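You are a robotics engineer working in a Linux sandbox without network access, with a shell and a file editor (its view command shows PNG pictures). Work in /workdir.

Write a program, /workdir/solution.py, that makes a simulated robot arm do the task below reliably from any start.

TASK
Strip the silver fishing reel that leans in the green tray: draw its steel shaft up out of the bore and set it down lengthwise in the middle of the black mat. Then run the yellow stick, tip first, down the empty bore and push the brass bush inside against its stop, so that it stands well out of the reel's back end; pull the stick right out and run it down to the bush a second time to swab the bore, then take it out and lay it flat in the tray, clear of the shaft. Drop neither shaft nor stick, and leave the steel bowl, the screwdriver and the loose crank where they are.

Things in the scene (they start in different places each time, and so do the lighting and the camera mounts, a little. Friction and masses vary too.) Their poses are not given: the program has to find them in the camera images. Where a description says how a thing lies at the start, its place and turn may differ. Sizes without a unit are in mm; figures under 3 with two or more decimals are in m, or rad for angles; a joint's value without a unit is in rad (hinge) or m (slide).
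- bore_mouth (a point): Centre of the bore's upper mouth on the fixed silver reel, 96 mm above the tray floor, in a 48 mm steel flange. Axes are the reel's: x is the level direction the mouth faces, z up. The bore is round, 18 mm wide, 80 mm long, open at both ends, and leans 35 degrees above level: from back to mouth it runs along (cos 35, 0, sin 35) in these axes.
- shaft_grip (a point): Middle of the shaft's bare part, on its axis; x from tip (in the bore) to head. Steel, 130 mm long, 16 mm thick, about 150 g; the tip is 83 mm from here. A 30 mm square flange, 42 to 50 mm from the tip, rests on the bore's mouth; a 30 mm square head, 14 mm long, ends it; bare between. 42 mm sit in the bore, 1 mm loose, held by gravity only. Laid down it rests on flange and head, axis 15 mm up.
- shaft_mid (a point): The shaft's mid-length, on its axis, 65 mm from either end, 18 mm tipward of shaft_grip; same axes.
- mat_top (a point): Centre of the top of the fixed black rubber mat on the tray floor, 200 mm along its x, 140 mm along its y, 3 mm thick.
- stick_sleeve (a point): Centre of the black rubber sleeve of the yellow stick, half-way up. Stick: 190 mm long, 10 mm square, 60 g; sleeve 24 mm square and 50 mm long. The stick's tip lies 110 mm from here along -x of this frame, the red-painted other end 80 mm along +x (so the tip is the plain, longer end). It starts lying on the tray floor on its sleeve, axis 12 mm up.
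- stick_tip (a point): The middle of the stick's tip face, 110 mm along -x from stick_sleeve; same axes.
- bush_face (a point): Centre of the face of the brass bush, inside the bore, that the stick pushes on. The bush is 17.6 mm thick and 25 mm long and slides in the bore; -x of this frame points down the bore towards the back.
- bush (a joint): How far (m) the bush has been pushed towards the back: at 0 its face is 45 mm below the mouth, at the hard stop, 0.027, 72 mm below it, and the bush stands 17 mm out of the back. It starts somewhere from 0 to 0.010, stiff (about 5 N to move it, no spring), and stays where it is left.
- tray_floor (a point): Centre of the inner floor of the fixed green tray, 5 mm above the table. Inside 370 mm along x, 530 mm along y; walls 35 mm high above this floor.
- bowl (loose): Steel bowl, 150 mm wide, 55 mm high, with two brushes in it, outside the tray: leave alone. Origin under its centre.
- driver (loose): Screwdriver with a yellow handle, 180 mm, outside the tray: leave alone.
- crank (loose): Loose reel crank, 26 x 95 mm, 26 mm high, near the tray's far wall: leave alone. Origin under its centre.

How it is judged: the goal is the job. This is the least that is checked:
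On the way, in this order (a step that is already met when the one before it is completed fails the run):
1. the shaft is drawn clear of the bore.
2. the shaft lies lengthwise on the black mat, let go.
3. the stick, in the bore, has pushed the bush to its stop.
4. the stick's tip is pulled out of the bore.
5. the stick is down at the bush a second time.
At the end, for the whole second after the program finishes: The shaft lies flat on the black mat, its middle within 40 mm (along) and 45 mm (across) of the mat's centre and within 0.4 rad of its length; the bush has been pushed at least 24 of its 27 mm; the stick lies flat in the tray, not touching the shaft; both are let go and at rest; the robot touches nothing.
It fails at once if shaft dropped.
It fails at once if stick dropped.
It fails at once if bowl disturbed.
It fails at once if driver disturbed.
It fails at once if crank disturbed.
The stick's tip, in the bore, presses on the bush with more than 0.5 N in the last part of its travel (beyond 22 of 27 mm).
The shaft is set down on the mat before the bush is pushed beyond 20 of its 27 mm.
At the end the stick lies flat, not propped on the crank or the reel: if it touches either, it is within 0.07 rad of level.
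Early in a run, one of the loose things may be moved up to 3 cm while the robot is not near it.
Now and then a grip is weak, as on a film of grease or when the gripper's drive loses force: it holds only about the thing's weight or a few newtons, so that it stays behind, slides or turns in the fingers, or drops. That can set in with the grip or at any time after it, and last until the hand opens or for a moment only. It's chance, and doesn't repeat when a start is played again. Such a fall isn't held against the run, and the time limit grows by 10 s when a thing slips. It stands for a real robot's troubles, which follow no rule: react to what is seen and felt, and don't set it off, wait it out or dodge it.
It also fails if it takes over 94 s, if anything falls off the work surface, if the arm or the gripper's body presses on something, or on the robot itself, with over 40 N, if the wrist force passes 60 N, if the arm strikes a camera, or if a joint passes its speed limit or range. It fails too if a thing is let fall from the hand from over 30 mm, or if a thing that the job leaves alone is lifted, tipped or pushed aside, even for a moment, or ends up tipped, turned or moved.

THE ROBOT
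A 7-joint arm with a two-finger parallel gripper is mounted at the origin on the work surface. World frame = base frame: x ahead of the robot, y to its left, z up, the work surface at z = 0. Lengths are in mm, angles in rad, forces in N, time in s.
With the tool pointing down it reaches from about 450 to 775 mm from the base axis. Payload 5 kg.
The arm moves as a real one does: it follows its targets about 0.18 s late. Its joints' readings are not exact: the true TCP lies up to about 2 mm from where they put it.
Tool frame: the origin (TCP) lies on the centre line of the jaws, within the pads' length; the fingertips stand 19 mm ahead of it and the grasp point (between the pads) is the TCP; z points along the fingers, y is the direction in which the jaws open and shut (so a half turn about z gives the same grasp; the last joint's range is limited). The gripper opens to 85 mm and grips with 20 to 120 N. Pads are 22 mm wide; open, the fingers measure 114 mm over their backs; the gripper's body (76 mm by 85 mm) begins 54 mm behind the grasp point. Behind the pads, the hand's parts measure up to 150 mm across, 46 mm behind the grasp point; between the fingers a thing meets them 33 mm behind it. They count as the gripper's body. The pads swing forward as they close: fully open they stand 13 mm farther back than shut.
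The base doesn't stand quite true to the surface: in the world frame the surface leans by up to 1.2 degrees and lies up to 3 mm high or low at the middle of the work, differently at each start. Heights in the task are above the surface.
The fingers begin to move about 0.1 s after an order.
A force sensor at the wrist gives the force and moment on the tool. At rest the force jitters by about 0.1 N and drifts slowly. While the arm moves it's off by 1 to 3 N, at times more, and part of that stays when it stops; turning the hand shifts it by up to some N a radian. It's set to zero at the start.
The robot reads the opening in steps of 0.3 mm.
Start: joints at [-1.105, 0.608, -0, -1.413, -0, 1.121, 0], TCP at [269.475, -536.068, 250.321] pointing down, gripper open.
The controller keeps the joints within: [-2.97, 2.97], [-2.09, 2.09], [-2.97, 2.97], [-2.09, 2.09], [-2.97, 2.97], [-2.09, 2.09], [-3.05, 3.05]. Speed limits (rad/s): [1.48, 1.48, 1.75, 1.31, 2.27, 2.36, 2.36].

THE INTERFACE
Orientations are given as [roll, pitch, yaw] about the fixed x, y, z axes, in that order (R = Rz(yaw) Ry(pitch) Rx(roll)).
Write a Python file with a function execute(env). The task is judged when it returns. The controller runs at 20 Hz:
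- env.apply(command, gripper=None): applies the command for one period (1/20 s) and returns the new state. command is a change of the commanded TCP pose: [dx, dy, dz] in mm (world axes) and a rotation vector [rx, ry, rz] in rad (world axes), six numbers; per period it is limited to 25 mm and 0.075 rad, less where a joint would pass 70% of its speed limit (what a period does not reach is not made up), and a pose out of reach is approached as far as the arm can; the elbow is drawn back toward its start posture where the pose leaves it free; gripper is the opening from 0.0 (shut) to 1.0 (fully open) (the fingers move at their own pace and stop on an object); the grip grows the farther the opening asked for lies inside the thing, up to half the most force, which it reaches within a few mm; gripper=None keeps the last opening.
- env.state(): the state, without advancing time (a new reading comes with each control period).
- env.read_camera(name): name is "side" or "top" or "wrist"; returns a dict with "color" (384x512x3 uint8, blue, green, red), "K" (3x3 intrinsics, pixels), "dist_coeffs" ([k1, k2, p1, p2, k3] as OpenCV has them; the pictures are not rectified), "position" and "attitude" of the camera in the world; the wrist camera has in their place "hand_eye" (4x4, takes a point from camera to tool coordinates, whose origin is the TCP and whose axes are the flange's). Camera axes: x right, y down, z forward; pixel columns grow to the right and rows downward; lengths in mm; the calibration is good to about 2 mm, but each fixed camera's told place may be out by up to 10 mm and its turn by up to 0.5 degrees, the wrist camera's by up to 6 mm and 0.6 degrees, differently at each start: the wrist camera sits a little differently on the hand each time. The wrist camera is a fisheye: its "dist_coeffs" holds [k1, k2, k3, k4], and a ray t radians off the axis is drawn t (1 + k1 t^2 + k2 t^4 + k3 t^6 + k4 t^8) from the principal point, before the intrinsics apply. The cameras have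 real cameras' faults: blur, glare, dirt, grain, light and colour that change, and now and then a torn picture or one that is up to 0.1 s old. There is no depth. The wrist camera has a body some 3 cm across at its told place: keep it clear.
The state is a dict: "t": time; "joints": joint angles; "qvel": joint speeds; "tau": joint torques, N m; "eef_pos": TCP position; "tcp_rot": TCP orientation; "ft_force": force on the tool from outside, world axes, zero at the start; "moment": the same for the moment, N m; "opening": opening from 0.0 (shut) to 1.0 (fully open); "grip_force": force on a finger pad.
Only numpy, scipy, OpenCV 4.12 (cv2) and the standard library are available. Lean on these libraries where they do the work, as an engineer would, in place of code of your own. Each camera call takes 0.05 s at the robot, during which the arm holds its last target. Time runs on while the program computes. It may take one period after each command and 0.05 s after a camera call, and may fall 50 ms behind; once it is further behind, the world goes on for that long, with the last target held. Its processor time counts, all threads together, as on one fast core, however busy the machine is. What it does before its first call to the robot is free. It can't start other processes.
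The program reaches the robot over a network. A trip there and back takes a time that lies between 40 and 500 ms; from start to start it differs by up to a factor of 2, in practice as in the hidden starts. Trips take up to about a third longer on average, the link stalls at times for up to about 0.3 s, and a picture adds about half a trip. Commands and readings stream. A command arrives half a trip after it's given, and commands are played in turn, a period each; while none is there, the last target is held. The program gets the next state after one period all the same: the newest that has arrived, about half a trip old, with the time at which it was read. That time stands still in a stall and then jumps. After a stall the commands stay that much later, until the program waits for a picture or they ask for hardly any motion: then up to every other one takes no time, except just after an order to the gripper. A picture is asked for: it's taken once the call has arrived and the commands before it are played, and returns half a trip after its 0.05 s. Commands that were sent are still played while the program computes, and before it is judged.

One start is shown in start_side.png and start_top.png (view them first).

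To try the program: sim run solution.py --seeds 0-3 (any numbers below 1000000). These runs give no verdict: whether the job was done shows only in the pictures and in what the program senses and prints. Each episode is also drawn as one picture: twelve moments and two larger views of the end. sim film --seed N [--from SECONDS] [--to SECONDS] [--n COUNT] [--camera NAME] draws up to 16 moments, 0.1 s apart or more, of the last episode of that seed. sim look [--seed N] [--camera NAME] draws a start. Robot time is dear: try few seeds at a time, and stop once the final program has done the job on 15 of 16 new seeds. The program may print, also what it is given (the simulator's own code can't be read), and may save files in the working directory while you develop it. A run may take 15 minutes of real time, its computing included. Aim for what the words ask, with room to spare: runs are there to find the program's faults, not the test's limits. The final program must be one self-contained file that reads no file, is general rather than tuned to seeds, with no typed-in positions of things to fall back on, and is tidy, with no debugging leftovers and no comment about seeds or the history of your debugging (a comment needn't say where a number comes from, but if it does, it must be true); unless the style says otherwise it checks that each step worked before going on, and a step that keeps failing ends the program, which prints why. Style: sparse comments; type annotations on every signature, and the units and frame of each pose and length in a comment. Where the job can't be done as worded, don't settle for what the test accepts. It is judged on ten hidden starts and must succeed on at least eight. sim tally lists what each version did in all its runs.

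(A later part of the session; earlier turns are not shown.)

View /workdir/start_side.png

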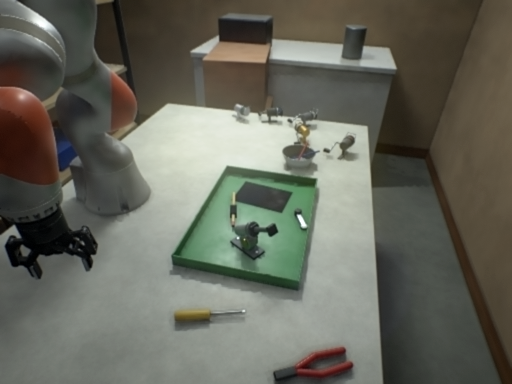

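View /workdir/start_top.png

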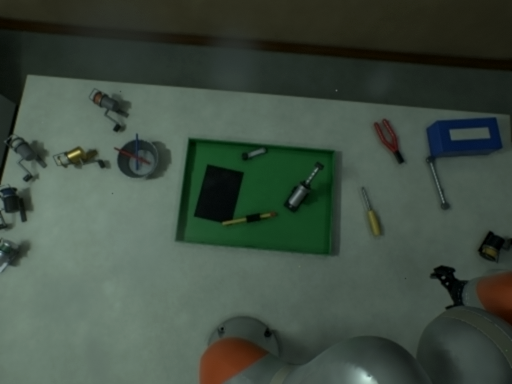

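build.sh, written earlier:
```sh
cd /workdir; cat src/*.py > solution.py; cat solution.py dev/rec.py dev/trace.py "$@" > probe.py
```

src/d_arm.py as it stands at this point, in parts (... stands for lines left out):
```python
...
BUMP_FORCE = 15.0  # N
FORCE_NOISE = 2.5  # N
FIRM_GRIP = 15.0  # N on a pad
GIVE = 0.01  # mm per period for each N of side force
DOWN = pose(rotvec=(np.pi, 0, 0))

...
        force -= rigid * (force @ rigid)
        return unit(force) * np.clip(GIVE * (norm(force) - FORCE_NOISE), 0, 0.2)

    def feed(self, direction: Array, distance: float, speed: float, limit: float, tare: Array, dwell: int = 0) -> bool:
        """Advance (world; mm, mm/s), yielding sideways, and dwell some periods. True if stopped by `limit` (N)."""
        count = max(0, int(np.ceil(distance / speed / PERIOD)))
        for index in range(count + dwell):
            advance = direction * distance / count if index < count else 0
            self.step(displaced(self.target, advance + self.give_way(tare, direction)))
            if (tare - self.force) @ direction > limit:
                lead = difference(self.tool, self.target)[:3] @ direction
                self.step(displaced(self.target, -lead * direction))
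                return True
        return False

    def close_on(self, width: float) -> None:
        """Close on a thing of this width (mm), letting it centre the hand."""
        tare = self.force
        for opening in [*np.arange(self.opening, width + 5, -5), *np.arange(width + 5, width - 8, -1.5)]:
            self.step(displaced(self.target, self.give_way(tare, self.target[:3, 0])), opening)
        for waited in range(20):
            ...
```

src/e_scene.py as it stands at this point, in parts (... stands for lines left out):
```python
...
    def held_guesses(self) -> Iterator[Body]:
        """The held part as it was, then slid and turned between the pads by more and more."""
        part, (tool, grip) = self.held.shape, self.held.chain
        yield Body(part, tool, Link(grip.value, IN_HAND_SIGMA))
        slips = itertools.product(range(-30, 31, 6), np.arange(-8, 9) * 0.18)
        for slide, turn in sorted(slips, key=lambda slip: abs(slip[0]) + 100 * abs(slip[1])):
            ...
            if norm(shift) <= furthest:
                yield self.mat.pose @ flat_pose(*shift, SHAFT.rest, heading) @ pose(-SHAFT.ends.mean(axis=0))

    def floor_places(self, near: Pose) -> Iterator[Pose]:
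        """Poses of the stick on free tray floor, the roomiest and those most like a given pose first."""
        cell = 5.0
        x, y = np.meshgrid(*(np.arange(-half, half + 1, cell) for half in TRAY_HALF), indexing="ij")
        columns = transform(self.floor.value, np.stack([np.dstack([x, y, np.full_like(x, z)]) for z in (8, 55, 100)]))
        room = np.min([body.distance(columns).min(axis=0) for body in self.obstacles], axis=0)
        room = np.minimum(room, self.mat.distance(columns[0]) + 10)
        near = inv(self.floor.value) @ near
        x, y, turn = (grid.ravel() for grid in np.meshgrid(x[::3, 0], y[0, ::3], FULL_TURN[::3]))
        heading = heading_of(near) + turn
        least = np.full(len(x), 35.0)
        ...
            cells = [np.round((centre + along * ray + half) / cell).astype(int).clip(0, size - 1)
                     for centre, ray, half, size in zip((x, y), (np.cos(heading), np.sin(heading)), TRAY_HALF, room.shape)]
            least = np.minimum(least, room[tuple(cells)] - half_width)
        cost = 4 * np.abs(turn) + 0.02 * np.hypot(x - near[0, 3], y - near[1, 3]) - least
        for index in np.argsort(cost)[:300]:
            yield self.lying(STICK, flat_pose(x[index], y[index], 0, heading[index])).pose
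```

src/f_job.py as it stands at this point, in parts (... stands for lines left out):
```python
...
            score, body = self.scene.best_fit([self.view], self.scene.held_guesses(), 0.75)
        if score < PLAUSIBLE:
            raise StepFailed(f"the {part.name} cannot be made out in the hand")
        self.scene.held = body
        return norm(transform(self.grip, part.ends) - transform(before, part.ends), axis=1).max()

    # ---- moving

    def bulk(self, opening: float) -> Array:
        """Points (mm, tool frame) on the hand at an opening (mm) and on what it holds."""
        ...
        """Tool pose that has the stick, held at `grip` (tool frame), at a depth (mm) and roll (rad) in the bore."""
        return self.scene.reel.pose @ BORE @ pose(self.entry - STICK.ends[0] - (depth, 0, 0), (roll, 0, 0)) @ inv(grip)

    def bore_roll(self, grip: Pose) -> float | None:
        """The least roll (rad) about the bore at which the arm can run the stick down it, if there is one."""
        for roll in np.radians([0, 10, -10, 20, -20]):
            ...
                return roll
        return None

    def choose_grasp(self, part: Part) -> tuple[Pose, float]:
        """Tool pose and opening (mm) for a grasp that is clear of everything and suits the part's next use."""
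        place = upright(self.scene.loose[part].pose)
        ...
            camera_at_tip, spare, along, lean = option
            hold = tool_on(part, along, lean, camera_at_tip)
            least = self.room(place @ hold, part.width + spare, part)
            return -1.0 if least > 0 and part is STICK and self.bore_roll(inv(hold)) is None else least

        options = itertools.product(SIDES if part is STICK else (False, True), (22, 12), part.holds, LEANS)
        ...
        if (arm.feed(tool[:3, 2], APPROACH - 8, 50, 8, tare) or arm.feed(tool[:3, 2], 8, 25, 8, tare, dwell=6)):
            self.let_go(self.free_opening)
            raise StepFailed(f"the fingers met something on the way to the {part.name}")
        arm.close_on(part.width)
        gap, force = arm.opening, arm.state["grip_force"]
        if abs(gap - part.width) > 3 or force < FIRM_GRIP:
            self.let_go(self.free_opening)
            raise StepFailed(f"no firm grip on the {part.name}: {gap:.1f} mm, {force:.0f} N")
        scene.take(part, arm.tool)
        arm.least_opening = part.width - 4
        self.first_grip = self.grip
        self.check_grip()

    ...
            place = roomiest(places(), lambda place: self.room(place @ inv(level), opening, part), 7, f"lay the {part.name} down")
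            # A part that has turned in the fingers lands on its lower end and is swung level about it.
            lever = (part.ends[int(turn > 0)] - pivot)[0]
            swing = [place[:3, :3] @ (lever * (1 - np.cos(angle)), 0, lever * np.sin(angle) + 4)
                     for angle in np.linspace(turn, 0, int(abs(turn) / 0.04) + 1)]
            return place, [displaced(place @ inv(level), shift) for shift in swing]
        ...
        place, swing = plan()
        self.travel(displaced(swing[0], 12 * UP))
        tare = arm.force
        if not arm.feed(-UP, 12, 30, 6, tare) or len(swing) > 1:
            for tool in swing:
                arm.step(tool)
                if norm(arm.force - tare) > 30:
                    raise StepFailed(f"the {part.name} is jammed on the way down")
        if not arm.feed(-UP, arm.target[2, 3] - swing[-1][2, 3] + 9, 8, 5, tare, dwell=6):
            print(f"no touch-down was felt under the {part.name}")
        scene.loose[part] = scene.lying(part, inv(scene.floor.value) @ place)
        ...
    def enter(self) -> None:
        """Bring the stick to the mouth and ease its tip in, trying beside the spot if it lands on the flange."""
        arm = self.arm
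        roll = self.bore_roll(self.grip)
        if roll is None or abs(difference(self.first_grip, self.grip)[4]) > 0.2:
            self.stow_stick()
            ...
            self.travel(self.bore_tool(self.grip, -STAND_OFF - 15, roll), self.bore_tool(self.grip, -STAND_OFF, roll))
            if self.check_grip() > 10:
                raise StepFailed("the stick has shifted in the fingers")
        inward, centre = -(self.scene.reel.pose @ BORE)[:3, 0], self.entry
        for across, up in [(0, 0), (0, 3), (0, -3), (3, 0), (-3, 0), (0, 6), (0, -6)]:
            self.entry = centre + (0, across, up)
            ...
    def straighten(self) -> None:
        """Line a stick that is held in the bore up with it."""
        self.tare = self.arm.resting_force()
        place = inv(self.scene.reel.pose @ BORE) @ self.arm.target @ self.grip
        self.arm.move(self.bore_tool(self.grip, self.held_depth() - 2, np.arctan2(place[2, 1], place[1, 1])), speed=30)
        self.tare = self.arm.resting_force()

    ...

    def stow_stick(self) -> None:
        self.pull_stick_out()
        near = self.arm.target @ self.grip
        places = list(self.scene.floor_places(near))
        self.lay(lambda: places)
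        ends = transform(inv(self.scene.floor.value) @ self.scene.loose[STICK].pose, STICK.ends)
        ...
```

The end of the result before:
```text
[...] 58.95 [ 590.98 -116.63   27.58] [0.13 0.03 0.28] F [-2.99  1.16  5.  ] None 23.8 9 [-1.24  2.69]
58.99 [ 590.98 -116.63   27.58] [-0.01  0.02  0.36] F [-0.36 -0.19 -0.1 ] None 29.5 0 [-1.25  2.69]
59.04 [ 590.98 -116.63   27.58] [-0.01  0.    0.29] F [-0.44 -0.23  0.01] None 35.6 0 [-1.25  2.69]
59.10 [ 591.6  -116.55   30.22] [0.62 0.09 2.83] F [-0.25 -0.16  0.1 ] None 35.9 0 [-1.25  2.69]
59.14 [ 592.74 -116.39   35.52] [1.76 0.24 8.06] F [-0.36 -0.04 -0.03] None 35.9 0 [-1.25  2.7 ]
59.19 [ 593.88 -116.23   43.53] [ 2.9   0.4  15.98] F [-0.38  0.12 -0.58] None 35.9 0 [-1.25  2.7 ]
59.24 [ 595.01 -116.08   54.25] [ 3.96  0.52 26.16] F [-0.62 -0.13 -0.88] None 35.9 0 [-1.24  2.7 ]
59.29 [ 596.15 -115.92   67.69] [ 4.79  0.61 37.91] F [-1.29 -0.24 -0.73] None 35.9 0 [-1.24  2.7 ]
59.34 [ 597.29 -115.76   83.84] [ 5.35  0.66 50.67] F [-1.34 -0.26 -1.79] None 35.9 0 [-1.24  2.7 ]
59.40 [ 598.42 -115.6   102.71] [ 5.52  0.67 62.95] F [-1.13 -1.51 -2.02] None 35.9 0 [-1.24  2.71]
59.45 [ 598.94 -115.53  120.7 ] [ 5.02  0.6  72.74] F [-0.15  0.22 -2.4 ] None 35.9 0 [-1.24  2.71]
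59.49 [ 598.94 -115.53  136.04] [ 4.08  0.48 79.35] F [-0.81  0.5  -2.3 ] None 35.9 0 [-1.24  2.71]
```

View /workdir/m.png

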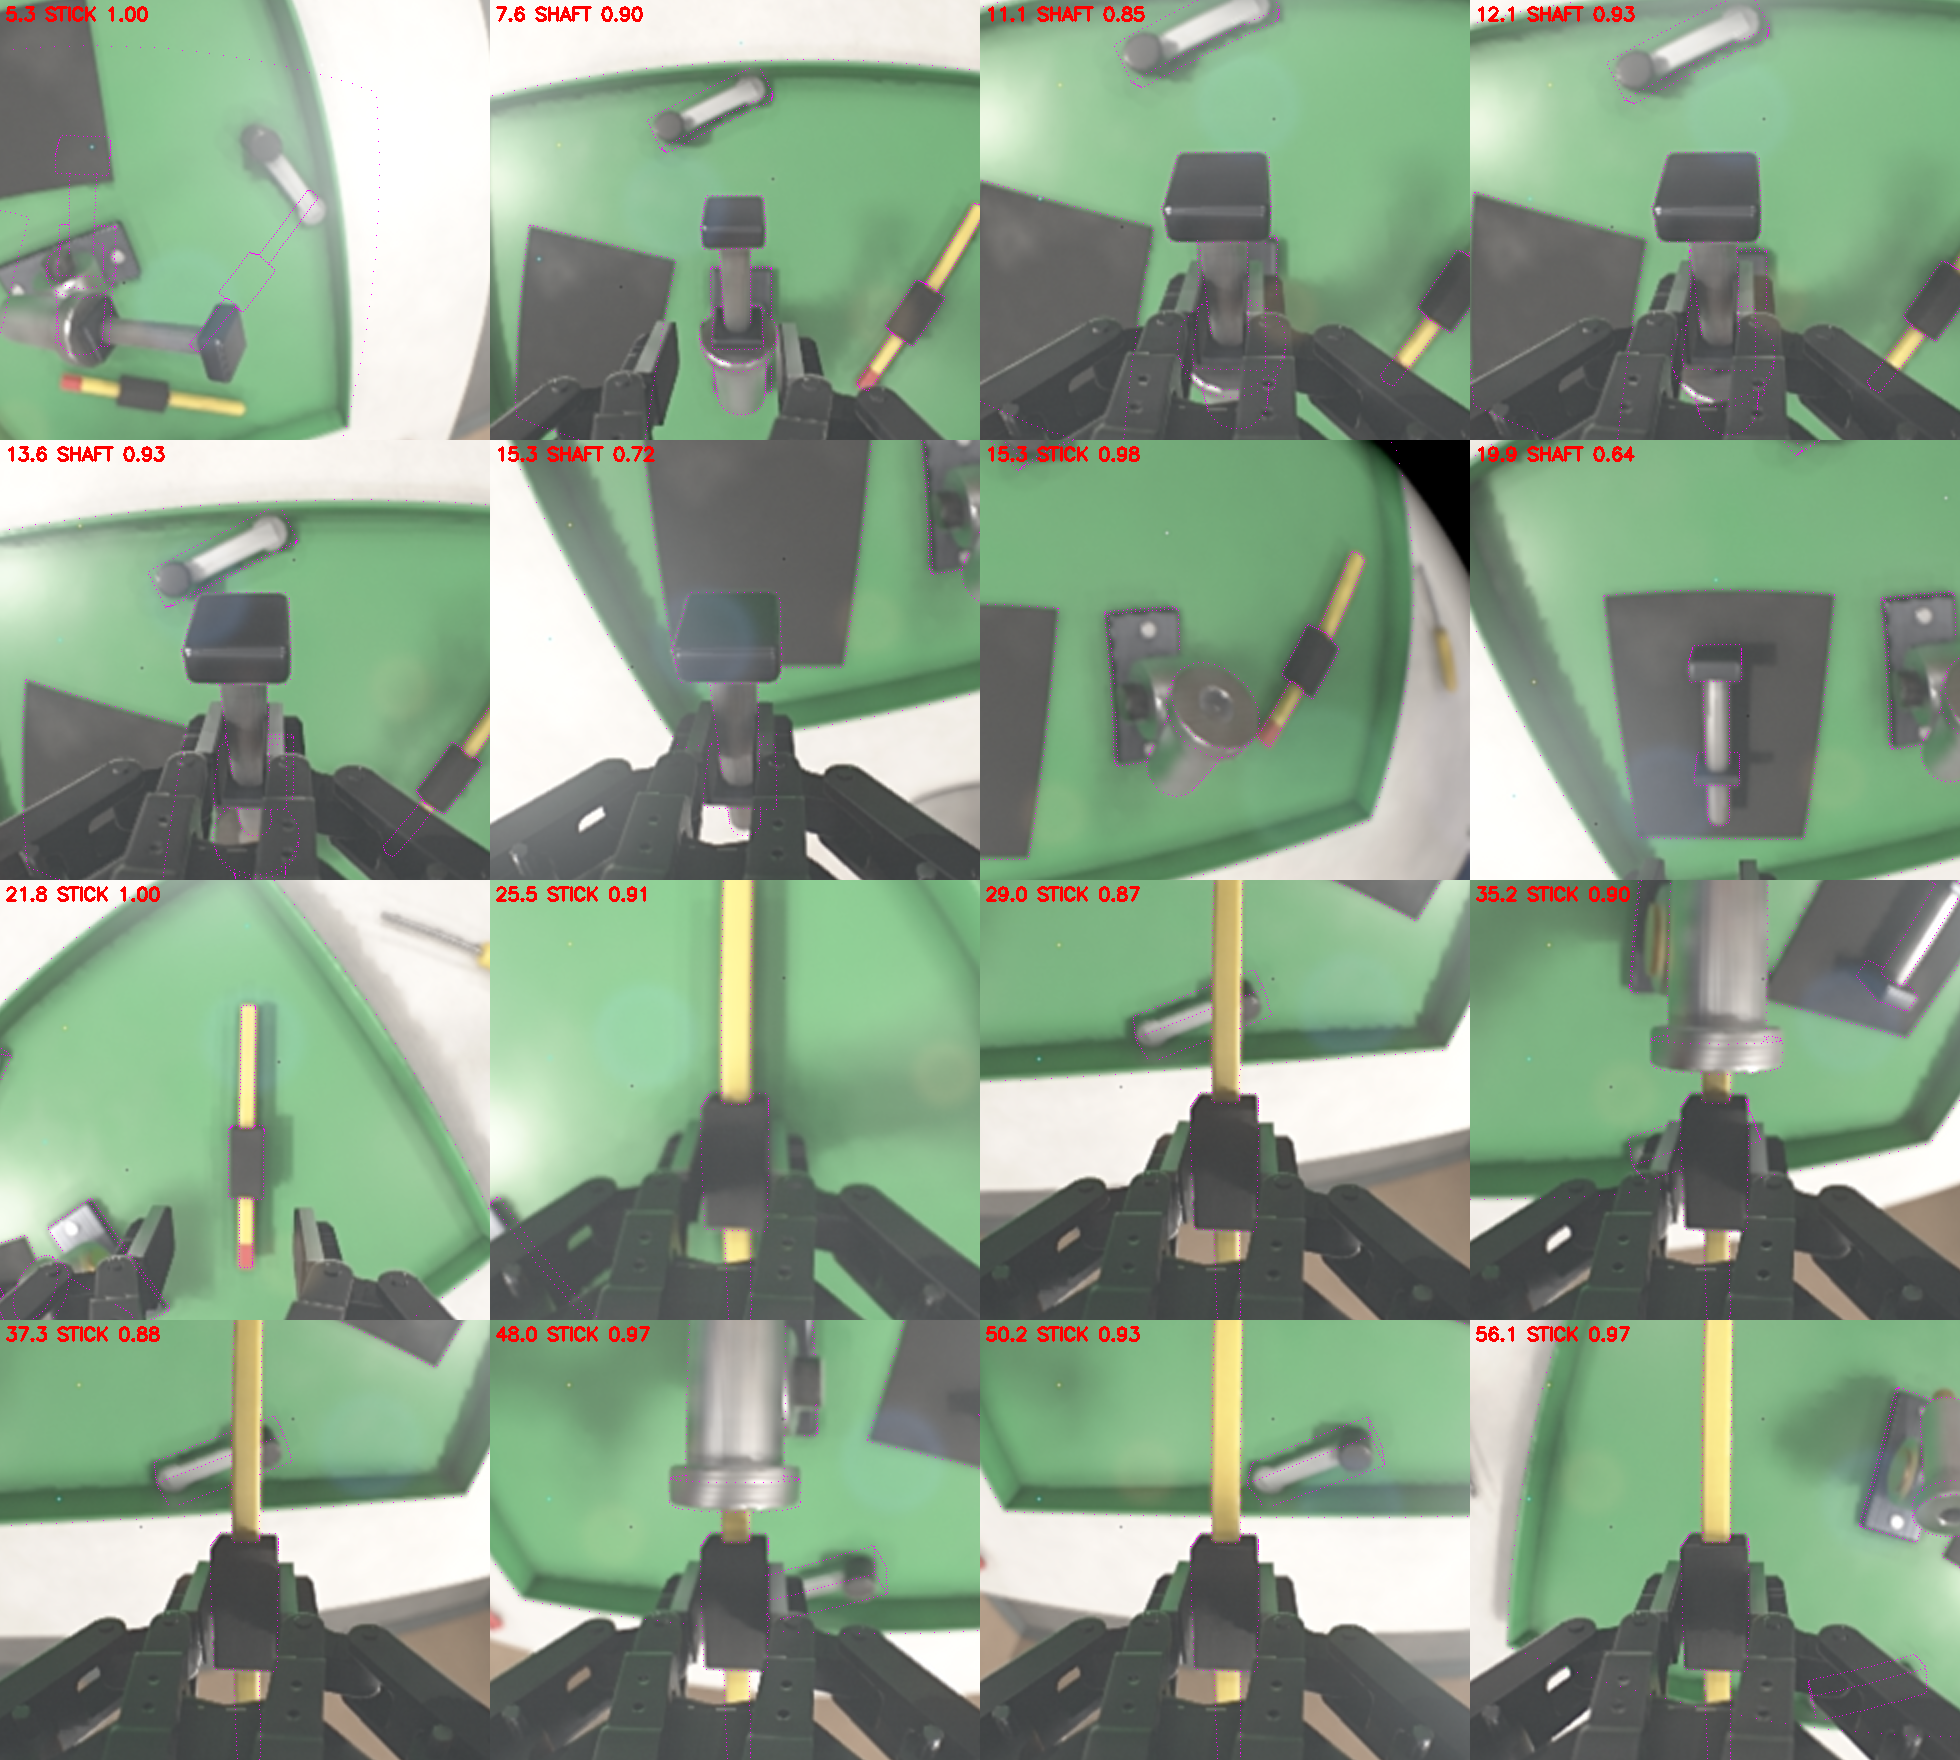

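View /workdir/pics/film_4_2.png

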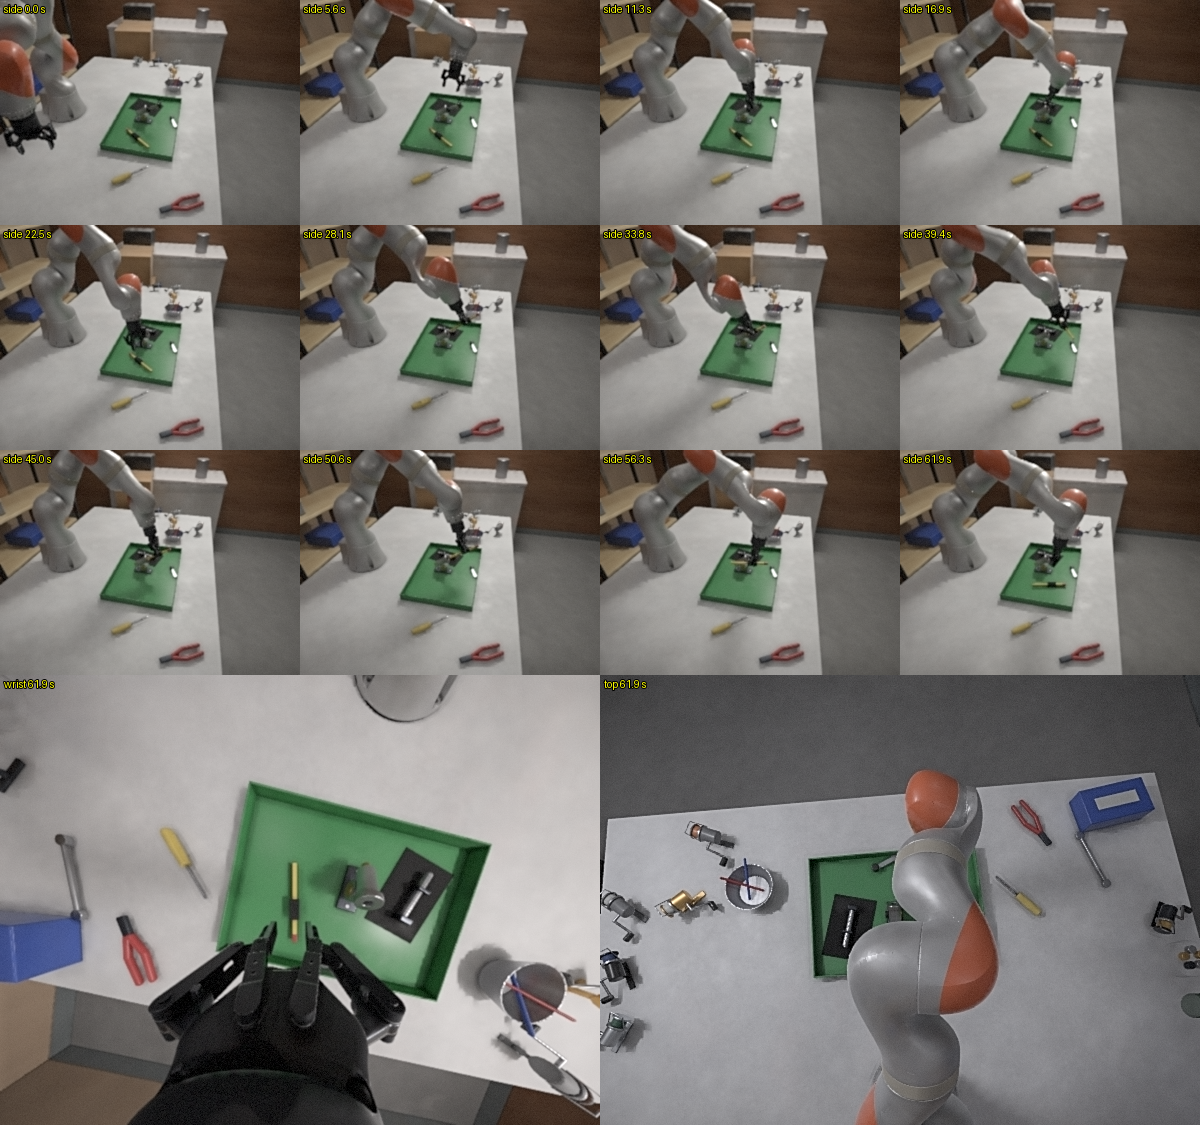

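```bash
cd /workdir; python3 - <<'E'
s=open('src/d_arm.py').read()
a=s.index('    def feed');b=s.index('    def close_on')
s=s[:a]+'''    def feed(self, direction: Array, distance: float, speed: float, limit: float, tare: Array, dwell: int = 0) -> bool:
        """Advance (world; mm, mm/s), yielding sideways, and dwell some periods. True if stopped by `limit` (N)."""
        count = max(0, int(np.ceil(distance / speed / PERIOD)))
        for index in range(count + dwell):
            time = self.state["t"]
            advance = direction * distance / count if index < count else 0
            self.step(displaced(self.target, advance + self.give_way(tare, direction)))
            while self.state["t"] == time:  # the link has stalled: don't push on blindly
                self.step()
            if (tare - self.force) @ direction > limit:
                lead = difference(self.tool, self.target)[:3] @ direction
                self.step(displaced(self.target, -(lead + 0.2) * direction))
                return True
        return False

'''+s[b:]
s=s.replace('GIVE = 0.01 ','GIVE = 0.006 ')
open('src/d_arm.py','w').write(s)

s=open('src/e_scene.py').read()
s=s.replace('''        yield Body(part, tool, Link(grip.value, IN_HAND_SIGMA))''','''        yield Body(part, tool, Link(grip.nominal, IN_HAND_SIGMA))''')
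s=s.replace('''    def floor_places(self, near: Pose) -> Iterator[Pose]:
        """Poses of the stick on free tray floor, the roomiest and those most like a given pose first."""''','''    def floor_places(self, tool: Pose, twist: float) -> Iterator[Pose]:
        """Poses of the held stick on free floor: first the roomiest and nearest to a tool pose and last joint (rad)."""''')
s=s.replace('near = inv(self.floor.value) @ near\n','near = inv(self.floor.value) @ tool @ self.held.link.value\n')
s=s.replace('''        cost = 4 * np.abs(turn) + ''','''        world = transform(self.floor.value, np.column_stack([x, y, np.zeros(len(x))]))
        new_twist = wrapped(np.arctan2(world[:, 1], world[:, 0]) - heading_of(tool) - turn)
        cost = 4 * np.abs(new_twist - 0.8 * twist) + ''')
open('src/e_scene.py','w').write(s)

s=open('src/f_job.py').read()
s=s.replace('''        near = self.arm.target @ self.grip
        places = list(self.scene.floor_places(near))''','''        places = list(self.scene.floor_places(self.arm.target, self.arm.state["joints"][6]))''')
a=s.index('    def bore_roll');b=s.index('    def choose_grasp')
s=s[:a]+'''    def bore_rolls(self, grip: Pose) -> Iterator[float]:
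        """The rolls (rad) about the bore, least first, at which the arm can run the stick down it."""
        for roll in np.radians([0, 10, -10, 20, -20]):
            if all(joint_room(self.bore_tool(grip, depth, roll)) > 0 for depth in (BUSH_STOP + 5, -STAND_OFF - 15)):
                yield roll

    def held_roll(self) -> float:
        """Roll (rad) about the bore of the held stick, which is in line with it."""
        place = inv(self.scene.reel.pose @ BORE) @ self.arm.target @ self.grip
        return float(np.arctan2(place[2, 1], place[1, 1]))

'''+s[b:]
s=s.replace('self.bore_roll(inv(hold)) is None','next(self.bore_rolls(inv(hold)), None) is None')
a=s.index('        roll = self.bore_roll(self.grip)');b=s.index('        inward, centre')
s=s[:a]+'''        rolls = list(self.bore_rolls(self.grip))
        if not rolls or abs(difference(self.first_grip, self.grip)[4]) > 0.2:
            self.stow_stick()
            raise StepFailed("the stick had turned in the fingers")
        if self.held_depth() < -STAND_OFF - 10:
            roll = min(rolls, key=lambda roll: 6 * abs(roll) + abs(
                resting_joints(self.bore_tool(self.grip, 0, roll))[6] - arm.state["joints"][6]))
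            self.travel(self.bore_tool(self.grip, -STAND_OFF - 15, roll), self.bore_tool(self.grip, -STAND_OFF, roll))
            if self.check_grip() > 10:
                raise StepFailed("the stick has shifted in the fingers")
        roll = self.held_roll()
'''+s[b:]
s=s.replace('''        place = inv(self.scene.reel.pose @ BORE) @ self.arm.target @ self.grip
        self.arm.move(self.bore_tool(self.grip, self.held_depth() - 2, np.arctan2(place[2, 1], place[1, 1])), speed=30)''','''        self.arm.move(self.bore_tool(self.grip, self.held_depth() - 2, self.held_roll()), speed=30)''')
s=s.replace('''        arm.close_on(part.width)
''','''        tool = arm.tool
        arm.close_on(part.width)
''').replace('scene.take(part, arm.tool)','scene.take(part, tool)').replace('abs(gap - part.width) > 3','not -4.5 < gap - part.width < 2').replace('part.width - 4\n','part.width - 5.5\n')
s=s.replace('lever * np.sin(angle) + 4','lever * np.sin(angle) + 1.5').replace('+ 9, 8, 5, tare, dwell=6','+ 4.5, 2.5, 3, tare, dwell=6')
s=s.replace('''if not arm.feed(-UP, 12, 30, 6, tare) or''','''if not (arm.feed(-UP, 9, 40, 6, tare) or arm.feed(-UP, 3, 10, 6, tare)) or''')
s=s.replace('''        self.scene.held = body
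        return norm(transform(self.grip, part.ends) - transform(before, part.ends), axis=1).max()''','''        self.scene.held = body
        slip = norm(transform(self.grip, part.ends) - transform(before, part.ends), axis=1).max()
        if slip > 4:
            body.link.nominal = self.grip
        return slip''')
open('src/f_job.py','w').write(s)
E
cat > dev/feel.py <<'E'

_enter=Job.enter
def _feel(s):
    _enter(s); arm=s.arm; B=s.scene.reel.pose@BORE; T0=arm.target; out=[];out0=[]
    for ax in (2,1):
        c=[];c0=[]
        for sg in (1,-1):
            tare=arm.resting_force()
            for i in range(80):
                arm.step(displaced(arm.target,B[:3,ax]*sg*0.12))
                if (tare-arm.force)@B[:3,ax]*sg>1.0: break
            c.append(transform(inv(B)@arm.tool@s.grip,STICK.ends[0])[ax]);c0.append(transform(inv(B)@arm.tool@s.first_grip,STICK.ends[0])[ax])
            arm.step(T0);arm.settle()
            for i in range(4): arm.step()
        T0=displaced(T0,B[:3,ax]*np.mean(c));arm.step(T0);arm.settle()
        print('FEEL axis',ax,'fitted',np.array(c),'centre %.2f'%np.mean(c),'floor prior centre %.2f'%np.mean(c0))
    Job.enter=_enter
Job.enter=_feel
E
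echo "SIDES=(False,True)" > dev/red.py
sh dev/build.sh dev/feel.py; sim run probe.py --seeds 0-1 | grep -v "feed: d=\(27.0\|8.0\)"; sh dev/build.sh dev/feel.py dev/red.py; sim run probe.py --seeds 3-4| grep -v "feed: d=\(27.0\|8.0\)"
```

```text
seed 0: ran (79.78 s, 5.03 s of it while the program computed)
  peaks (forces smoothed over 0.04 s; joint_speed as a share of its limit): {'wrist_N': 23.63, 'joint_speed': 0.58}
  printed:
      5.6-  6.4 cpu0.76 find_reel: [493.54 178.45 105.05] 0.18 sup 0.64 mount [-3.96 -8.5  -3.99 -0.53  0.58 -1.56]
      6.4-  6.4 cpu0.02 best_fit: stick sup 0.98 sig 20.0/0.0 dev [ 6.92 -0.39 -0.    0.   -0.   -0.7 ]
      6.5-  6.5 cpu0.02 choose_grasp: [522.51 183.97 132.62   0.03  -0.19   0.17] open 38 room 23 cam@tip False
      8.6-  9.1 cpu0.47 best_fit: shaft sup 0.84 sig 8.0/1.5 dev [-0.23 -1.19 -2.12  0.19 -0.54 -0.95]
      9.1-  9.1 cpu0.02 choose_grasp: [524.28 180.15 130.34   0.03  -0.2    0.14] open 38 room 22 cam@tip False
     11.4- 12.3 cpu0.02 close_on: 13.7 59N F [-0.06 -0.65  3.  ] err [-0.05  0.03 -0.06]
     12.6- 12.6 cpu0.02 best_fit: shaft sup 0.77 sig 3.0/0.3 dev [ 0.18 -0.75 -0.05  0.03 -1.15 -0.03]
     12.3- 12.6 cpu0.06 check_grip: slip 1.9 tip in bore [-41.76   1.19  -3.33] tool dev [-0.18 -1.12 -0.24]
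     12.6- 13.0 cpu0.01 feed: d=12.0 v=30 stop=False axial 3.1 side 2.5
     13.6- 13.7 cpu0.02 best_fit: shaft sup 0.81 sig 3.0/0.3 dev [-0.11 -0.46 -0.03  0.02 -1.6   0.01]
     13.4- 13.7 cpu0.06 check_grip: slip 0.7 tip in bore [-29.73   1.22  -4.1 ] tool dev [-0.11 -0.67  0.03]
     13.7- 14.5 cpu0.02 feed: d=47.8 v=60 stop=False axial 3.2 side 4.1
     15.1- 15.2 cpu0.02 best_fit: shaft sup 0.91 sig 3.0/0.3 dev [-1.54 -0.2   0.05  0.06  0.64  0.17]
     14.9- 15.2 cpu0.06 check_grip: slip 3.6 tip in bore [16.76  0.76 -1.77] tool dev [-0.15 -0.29  0.34]
     16.8- 16.9 cpu0.01 best_fit: shaft sup 0.58 sig 3.0/0.3 dev [-2.38 -0.26  0.04  0.02  1.46  0.28]
     17.1- 18.1 cpu1.00 best_fit: shaft sup 0.71 sig 8.0/3.0 dev [-1.31  0.24 -3.91 -0.33 -1.85  0.05]
     16.6- 18.1 cpu1.13 check_grip: slip 14.8 tip in bore [ -33.77 -170.64   98.12] tool dev [-0.2   0.47  0.17]
     18.1- 18.4 cpu0.31 best_fit: stick sup 0.94 sig 20.0/0.0 dev [-5.47 -1.09  0.   -0.   -0.   -0.82]
     19.8- 20.0 cpu0.01 feed: d=9.0 v=40 stop=False axial 0.7 side 0.3
     20.0- 20.3 cpu0.01 feed: d=3.0 v=10 stop=False axial -0.1 side 0.7
     20.4- 22.5 cpu0.05 feed: d=4.5 v=2.5 stop=False axial 0.1 side 0.7
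    no touch-down was felt under the shaft
     24.4- 24.4 cpu0.02 best_fit: shaft sup 0.62 sig 20.0/0.0 dev [ 2.99 -0.72 -0.   -0.    0.    1.1 ]
     24.4- 24.4 cpu0.03 choose_grasp: [ 578.36 -162.02   27.21    0.36    0.06    1.73] open 46 room 52 cam@tip True
     26.9- 26.9 cpu0.02 best_fit: stick sup 0.97 sig 20.0/0.0 dev [-1.9   1.21  0.    0.    0.   -0.06]
     26.9- 26.9 cpu0.03 choose_grasp: [ 579.26 -159.95   27.23    0.36    0.06    1.73] open 46 room 54 cam@tip True
     29.7- 30.6 cpu0.02 close_on: 22.5 59N F [-1.44 -1.65  8.36] err [-0.05  0.03 -0.13]
     31.1- 31.1 cpu0.02 best_fit: stick sup 0.74 sig 3.0/0.3 dev [-0.51  0.11  0.14  0.1   2.12  0.23]
     30.6- 31.1 cpu0.04 check_grip: slip 4.2 tip in bore [ -23.85 -235.81  -86.96] tool dev [-0.9  -1.18  0.01]
     34.2- 34.2 cpu0.02 best_fit: stick sup 0.79 sig 3.0/0.3 dev [ 0.86  0.13  0.32  0.13  3.37 -0.33]
     33.9- 34.2 cpu0.05 check_grip: slip 6.9 tip in bore [20.5   1.67  6.74] tool dev [-1.42 -0.27 -0.51]
     35.1- 35.9 cpu0.02 feed: d=10.0 v=12 stop=True axial 8.8 side 2.7
     35.9- 36.0 cpu0.00 feed: d=6.0 v=40 stop=False axial -12.0 side 4.5
     36.7- 37.7 cpu0.03 feed: d=10.0 v=12 stop=False axial 0.7 side 1.0
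    FEEL axis 2 fitted [6.28 1.62] centre 3.95 floor prior centre -6.79
    FEEL axis 1 fitted [ 1.91 -0.43] centre 0.74 floor prior centre -1.59
     45.8- 46.7 cpu0.02 feed: d=36.0 v=45 stop=False axial 3.3 side 7.2
     46.7- 47.6 cpu0.02 feed: d=27.5 v=18 stop=True axial 14.9 side 13.4
     48.4- 48.4 cpu0.02 best_fit: stick sup 0.67 sig 3.0/0.3 dev [ 1.96  0.13  0.09  0.01 -0.38 -0.15]
     48.6- 48.6 cpu0.03 best_fit: stick sup 0.86 sig 8.0/3.0 dev [-0.09  0.47  4.48  2.15 -6.2   0.07]
     48.2- 48.6 cpu0.11 check_grip: slip 13.1 tip in bore [-50.99  -0.32  -1.3 ] tool dev [-1.08  0.08 -0.19]
    50.1 s, pushing the bush: the stick slid in the fingers
     50.1- 50.2 cpu0.12 choose_grasp: [525.28 181.48 153.34   0.06  -0.36   0.17] open 46 room 40 cam@tip False
     53.8- 54.1 cpu0.39 best_fit: stick sup 0.97 sig 8.0/1.5 dev [  2.51  -1.93   0.65 -13.95   0.32  -0.88]
     54.2- 54.3 cpu0.11 choose_grasp: [538.44 180.51 141.07   0.02  -0.16   0.13] open 46 room 41 cam@tip False
     56.8- 57.7 cpu0.02 close_on: 23.8 56N F [-0.56  2.58  1.65] err [-0.   -0.18 -0.04]
     57.9- 57.9 cpu0.02 best_fit: stick sup 0.50 sig 3.0/0.3 dev [ 0.79 -0.84 -0.02 -0.03  0.51 -0.19]
     58.1- 58.1 cpu0.03 best_fit: stick sup 0.87 sig 8.0/3.0 dev [ -0.36  -1.32  -1.31 -12.18   1.96  -0.06]
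     57.7- 58.1 cpu0.10 check_grip: slip 4.4 tip in bore [-51.24  -0.08   5.06] tool dev [ 0.18 -0.64 -0.06]
     59.4- 60.5 cpu0.02 feed: d=20.0 v=18 stop=False axial 6.1 side 0.8
     60.5- 61.4 cpu0.02 feed: d=8.5 v=5 stop=True axial 16.1 side 1.1
     61.9- 61.9 cpu0.02 best_fit: stick sup 0.87 sig 3.0/0.3 dev [ 0.24 -0.12  0.22 -0.01 -0.62  0.27]
     61.6- 61.9 cpu0.04 check_grip: slip 1.2 tip in bore [-69.63  -0.11  -1.08] tool dev [ 0.29 -0.69 -0.02]
     61.9- 63.4 cpu0.04 feed: d=88.1 v=60 stop=False axial 0.7 side 1.4
     64.0- 64.0 cpu0.02 best_fit: stick sup 0.88 sig 3.0/0.3 dev [ 0.11 -0.17  0.14  0.   -0.43  0.2 ]
     63.8- 64.0 cpu0.04 check_grip: slip 0.4 tip in bore [17.72 -0.51 -1.11] tool dev [ 0.12 -0.19  0.55]
     64.9- 66.1 cpu0.02 feed: d=10.0 v=12 stop=False axial 0.6 side 0.9
     66.1- 67.4 cpu0.03 feed: d=57.0 v=45 stop=False axial 0.7 side 1.3
     67.4- 67.8 cpu0.01 feed: d=6.5 v=18 stop=False axial 0.2 side 0.8
     67.8- 68.8 cpu0.02 feed: d=8.5 v=5 stop=True axial 17.1 side 1.5
     69.4- 69.4 cpu0.01 best_fit: stick sup 0.88 sig 3.0/0.3 dev [ 0.23 -0.11  0.23 -0.02 -0.44  0.28]
     69.2- 69.4 cpu0.04 check_grip: slip 0.2 tip in bore [-69.65   0.6   -0.2 ] tool dev [ 0.29 -0.64 -0.03]
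     69.4- 70.9 cpu0.04 feed: d=88.2 v=60 stop=False axial 1.1 side 1.7
     71.5- 71.5 cpu0.02 best_fit: stick sup 0.88 sig 3.0/0.3 dev [ 0.1  -0.17  0.15 -0.   -0.38  0.2 ]
     71.3- 71.5 cpu0.04 check_grip: slip 0.3 tip in bore [17.71  0.21 -0.53] tool dev [ 0.13 -0.18  0.59]
     73.9- 73.9 cpu0.01 best_fit: stick sup 0.84 sig 3.0/0.3 dev [ 0.36 -0.18  0.12  0.02 -0.51  0.12]
     73.7- 73.9 cpu0.04 check_grip: slip 0.4 tip in bore [  11.33 -279.93   71.91] tool dev [-0.05  0.25  1.6 ]
     75.3- 75.6 cpu0.01 feed: d=9.0 v=40 stop=False axial 0.0 side 0.3
     75.6- 75.9 cpu0.01 feed: d=3.0 v=10 stop=False axial 0.7 side 0.9
     75.9- 76.2 cpu0.01 feed: d=4.5 v=2.5 stop=True axial 11.4 side 2.2
     78.3- 78.3 cpu0.02 best_fit: stick sup 0.97 sig 20.0/0.0 dev [-2.47  0.21  0.   -0.    0.    0.31]
    saved data/r698.pkl
seed 1: ran (50.83 s, 11.97 s of it while the program computed)
  peaks (forces smoothed over 0.04 s; joint_speed as a share of its limit): {'wrist_N': 4.03, 'joint_speed': 0.53}
  printed:
      6.0-  6.7 cpu0.77 find_reel: [561.57 119.52 100.25] 0.56 sup 0.70 mount [ 1.59 -2.04 -1.2   0.03  0.29 -0.29]
      6.7-  7.0 cpu0.33 best_fit: stick sup 0.99 sig 20.0/0.0 dev [ 1.41 -2.11 -0.   -0.   -0.   -2.14]
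      7.1-  7.1 cpu0.02 choose_grasp: [586.39 135.06 127.62   0.1   -0.16   0.55] open 38 room 23 cam@tip False
      9.2-  9.9 cpu0.78 best_fit: shaft sup 0.76 sig 8.0/1.5 dev [-1.33  0.51 -3.48  0.27 -0.96 -0.2 ]
     10.0- 10.0 cpu0.01 choose_grasp: [586.15 135.71 123.71   0.11  -0.18   0.55] open 38 room 21 cam@tip False
     12.3- 13.2 cpu0.02 close_on: 13.7 59N F [-0.35 -0.97  2.86] err [-0.11  0.05 -0.07]
     13.5- 13.5 cpu0.02 best_fit: shaft sup 0.89 sig 3.0/0.3 dev [-0.41  0.94  0.13 -0.05 -0.54  0.08]
     13.2- 13.5 cpu0.05 check_grip: slip 1.2 tip in bore [-43.43   1.68  -5.16] tool dev [ 0.19 -0.12  0.08]
     13.5- 13.9 cpu0.01 feed: d=12.0 v=30 stop=False axial 4.1 side 3.8
     14.5- 14.6 cpu0.02 best_fit: shaft sup 0.91 sig 3.0/0.3 dev [-0.39  0.93  0.15 -0.05 -0.7   0.09]
     14.3- 14.6 cpu0.06 check_grip: slip 0.2 tip in bore [-31.62   1.84  -5.57] tool dev [ 0.09 -0.1   0.07]
     14.6- 15.4 cpu0.02 feed: d=49.7 v=60 stop=False axial 3.4 side 5.1
     16.1- 16.1 cpu0.02 best_fit: shaft sup 0.90 sig 3.0/0.3 dev [-0.41  0.97  0.14 -0.04 -0.6   0.04]
     15.9- 16.2 cpu0.06 check_grip: slip 0.2 tip in bore [18.12  1.86 -6.26] tool dev [0.13 0.01 0.01]
     18.4- 18.4 cpu0.01 best_fit: shaft sup 0.60 sig 3.0/0.3 dev [ 0.1   0.82  0.25 -0.06 -0.36  0.12]
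     18.6- 19.6 cpu0.97 best_fit: shaft sup 0.66 sig 8.0/3.0 dev [-3.35  0.46  0.48  1.46  0.5  -0.07]
     18.1- 19.6 cpu1.09 check_grip: slip 44.2 tip in bore [-202.55 -160.61  169.13] tool dev [-0.22  0.47  0.07]
     19.6- 19.6 cpu0.02 best_fit: stick sup 1.00 sig 20.0/0.0 dev [ 1.47  0.28 -0.    0.   -0.    0.02]
     21.0- 21.2 cpu0.01 feed: d=9.0 v=40 stop=False axial 0.6 side 0.4
     21.2- 21.5 cpu0.01 feed: d=3.0 v=10 stop=False axial 0.8 side 0.4
     22.2- 24.3 cpu0.05 feed: d=4.5 v=2.5 stop=False axial 0.9 side 1.1
    no touch-down was felt under the shaft
     26.3- 27.0 cpu0.78 best_fit: shaft sup 0.43 sig 20.0/0.0 dev [ 2.4 -1.5  0.  -0.  -0.   0.4]
     27.2- 28.0 cpu0.77 best_fit: shaft sup 0.42 sig 20.0/0.0 dev [-0.55 -1.26  0.   -0.    0.    0.72]
    27.2 s, moving the shaft to the mat: the shaft is not seen where it was laid
     29.8- 30.6 cpu0.78 best_fit: shaft sup 0.49 sig 20.0/0.0 dev [-3.58  5.98 -0.    0.    0.   -0.63]
     32.1- 32.9 cpu0.80 best_fit: shaft sup 0.45 sig 20.0/0.0 dev [ 5.69 -4.53 -0.   -0.    0.   -0.69]
     34.7- 35.5 cpu0.78 best_fit: shaft sup 0.39 sig 20.0/10.0 dev [-12.15 -11.91   7.59  13.92  -0.9    3.03]
    34.7 s, moving the shaft to the mat: the shaft is nowhere to be seen
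     37.0- 37.8 cpu0.81 best_fit: shaft sup 0.48 sig 20.0/0.0 dev [-1.09  5.5   0.    0.   -0.   -1.1 ]
     39.3- 39.9 cpu0.72 best_fit: shaft sup 0.44 sig 20.0/0.0 dev [-9.35  4.5   0.    0.   -0.   -0.31]
     41.8- 42.5 cpu0.77 best_fit: shaft sup 0.43 sig 20.0/10.0 dev [-6.46 12.3  -1.71 -0.19  5.95 -0.72]
    41.8 s, moving the shaft to the mat: the shaft is nowhere to be seen
     44.0- 44.7 cpu0.79 best_fit: shaft sup 0.46 sig 20.0/0.0 dev [-4.62  5.34  0.   -0.    0.   -1.23]
     46.2- 46.9 cpu0.75 best_fit: shaft sup 0.48 sig 20.0/10.0 dev [-1.14  0.25 -9.65  0.43 -2.91  8.69]
     48.8- 49.5 cpu0.72 best_fit: shaft sup 0.43 sig 20.0/10.0 dev [-3.37 15.19  3.29 -1.43 -0.4   2.38]
    48.8 s, moving the shaft to the mat: the shaft is nowhere to be seen
    giving up: moving the shaft to the mat failed 4 times
    saved data/r98244.pkl
seed 0 drawn, picture: /workdir/pics/film_6_0.png
seed 1 drawn, picture: /workdir/pics/film_6_1.png
2 run
seed 3: stopped at 31.71 s: the force at the wrist passed 60 N (31.71 s, 6.35 s of it while the program computed)
  peaks (forces smoothed over 0.04 s; joint_speed as a share of its limit): {'wrist_N': 60.48, 'joint_speed': 0.57}
  printed:
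      5.3-  6.1 cpu0.69 find_reel: [525.07  35.28  99.18] 0.02 sup 0.70 mount [-4.77 -5.9  -1.99 -0.6   1.07 -2.63]
      6.1-  6.4 cpu0.29 best_fit: stick sup 0.90 sig 20.0/0.0 dev [-1.22  1.75  0.    0.    0.   -1.93]
      6.5-  6.5 cpu0.01 choose_grasp: [553.17  35.85 126.31   0.    -0.2    0.01] open 38 room 21 cam@tip False
      8.5-  9.3 cpu0.70 best_fit: shaft sup 0.67 sig 0.3/0.4 dev [-0.28 -1.29  0.51 -0.17  0.38 -0.11]
      9.4-  9.4 cpu0.01 choose_grasp: [553.22  32.07 127.36  -0.01  -0.2   -0.02] open 38 room 21 cam@tip False
     11.6- 12.5 cpu0.02 close_on: 13.7 59N F [-0.11  0.03  2.01] err [-0.07 -0.03 -0.07]
     12.7- 12.8 cpu0.01 best_fit: shaft sup 0.81 sig 3.0/0.3 dev [-0.93 -1.13 -0.06  0.12  0.91 -0.13]
     12.5- 12.8 cpu0.05 check_grip: slip 1.8 tip in bore [-44.25  -0.51   2.69] tool dev [-0.36 -0.69  0.37]
     12.8- 13.2 cpu0.01 feed: d=12.0 v=30 stop=False axial 2.6 side 1.1
     13.8- 13.8 cpu0.01 best_fit: shaft sup 0.88 sig 3.0/0.3 dev [-1.02 -1.07 -0.1   0.1   0.31 -0.04]
     13.6- 13.8 cpu0.06 check_grip: slip 0.9 tip in bore [-32.1   -0.58   1.38] tool dev [-0.18 -0.6   0.3 ]
     13.8- 14.7 cpu0.02 feed: d=49.8 v=60 stop=False axial 2.4 side 2.3
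     15.3- 15.4 cpu0.01 best_fit: shaft sup 0.83 sig 3.0/0.3 dev [-1.24 -1.02 -0.11  0.09  0.17  0.02]
     15.1- 15.4 cpu0.06 check_grip: slip 0.3 tip in bore [17.41 -1.29 -1.26] tool dev [-0.22 -0.02  0.5 ]
     17.2- 17.2 cpu0.01 best_fit: shaft sup 0.64 sig 3.0/0.3 dev [-1.09 -0.85 -0.1   0.01 -0.21  0.37]
     17.4- 18.4 cpu0.91 best_fit: shaft sup 0.75 sig 8.0/3.0 dev [ 1.36  1.51  1.75  2.11 -3.36  0.26]
     16.9- 18.4 cpu1.04 check_grip: slip 25.4 tip in bore [ -65.86 -190.06  104.67] tool dev [-0.4   0.16 -0.18]
     18.4- 18.9 cpu0.44 best_fit: stick sup 0.84 sig 20.0/10.0 dev [ 2.21 10.65 -3.14  3.29  4.41  8.45]
     20.1- 20.4 cpu0.01 feed: d=9.0 v=40 stop=False axial 0.7 side 0.3
     20.4- 20.7 cpu0.01 feed: d=3.0 v=10 stop=False axial 0.7 side 0.8
     21.0- 21.6 cpu0.02 feed: d=4.5 v=2.5 stop=True axial 4.7 side 2.6
     23.5- 24.1 cpu0.61 best_fit: shaft sup 0.62 sig 20.0/10.0 dev [  6.27  -3.89 -24.4    3.33   1.6    1.52]
    23.4 s, moving the shaft to the mat: the shaft does not lie lengthwise in the middle of the mat
     24.1- 24.4 cpu0.28 choose_grasp: [718.39 102.25  17.44  -0.03  -0.     1.6 ] open 38 room 8 cam@tip False
     26.6- 27.4 cpu0.70 best_fit: shaft sup 0.50 sig 20.0/0.0 dev [-5.54  3.13  0.    0.   -0.    0.32]
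     27.4- 27.6 cpu0.10 choose_grasp: [468.3  253.28  26.25   0.01  -0.08  -3.14] open 38 room 4 cam@tip False
    saved data/r80780.pkl
seed 4: ran (15.63 s, 2.03 s of it while the program computed)
  peaks (forces smoothed over 0.04 s; joint_speed as a share of its limit): {'wrist_N': 2.09, 'joint_speed': 0.56}
  printed:
      6.0-  6.8 cpu0.72 find_reel: [599.22  84.17 101.68] 0.15 sup 0.70 mount [-6.51 -6.18 -8.64 -0.55  1.32 -2.62]
      6.8-  7.2 cpu0.29 best_fit: stick sup 0.99 sig 20.0/0.0 dev [ 2.29  1.27  0.   -0.    0.    0.06]
      7.2-  7.2 cpu0.01 choose_grasp: [628.17  88.85 128.55   0.03  -0.18   0.15] open 38 room 22 cam@tip False
      9.4-  9.4 cpu0.03 register: REJECTED
      9.6-  9.6 cpu0.03 register: REJECTED
      9.8-  9.8 cpu0.03 register: REJECTED
     10.1- 10.1 cpu0.03 register: REJECTED
    10.1 s, moving the shaft to the mat: the wrist camera's pictures don't show the tray where it should be
     10.1- 10.1 cpu0.01 choose_grasp: [628.17  88.85 128.55   0.03  -0.18   0.15] open 38 room 22 cam@tip False
     10.7- 10.7 cpu0.03 register: REJECTED
     11.0- 11.0 cpu0.03 register: REJECTED
     11.2- 11.2 cpu0.03 register: REJECTED
     11.5- 11.5 cpu0.03 register: REJECTED
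    11.5 s, moving the shaft to the mat: the wrist camera's pictures don't show the tray where it should be
     11.5- 11.5 cpu0.01 choose_grasp: [628.17  88.85 128.55   0.03  -0.18   0.15] open 38 room 22 cam@tip False
     12.1- 12.1 cpu0.03 register: REJECTED
     12.3- 12.3 cpu0.03 register: REJECTED
     12.6- 12.6 cpu0.03 register: REJECTED
     12.8- 12.8 cpu0.03 register: REJECTED
    12.8 s, moving the shaft to the mat: the wrist camera's pictures don't show the tray where it should be
     12.8- 12.9 cpu0.01 choose_grasp: [628.17  88.85 128.55   0.03  -0.18   0.15] open 38 room 22 cam@tip False
     13.5- 13.5 cpu0.03 register: REJECTED
     13.7- 13.7 cpu0.03 register: REJECTED
     14.0- 14.0 cpu0.03 register: REJECTED
     14.2- 14.2 cpu0.03 register: REJECTED
    14.2 s, moving the shaft to the mat: the wrist camera's pictures don't show the tray where it should be
    giving up: moving the shaft to the mat failed 4 times
    saved data/r94220.pkl
seed 3 drawn, picture: /workdir/pics/film_8_3.png
seed 4 drawn, picture: /workdir/pics/film_8_4.png
2 run
```

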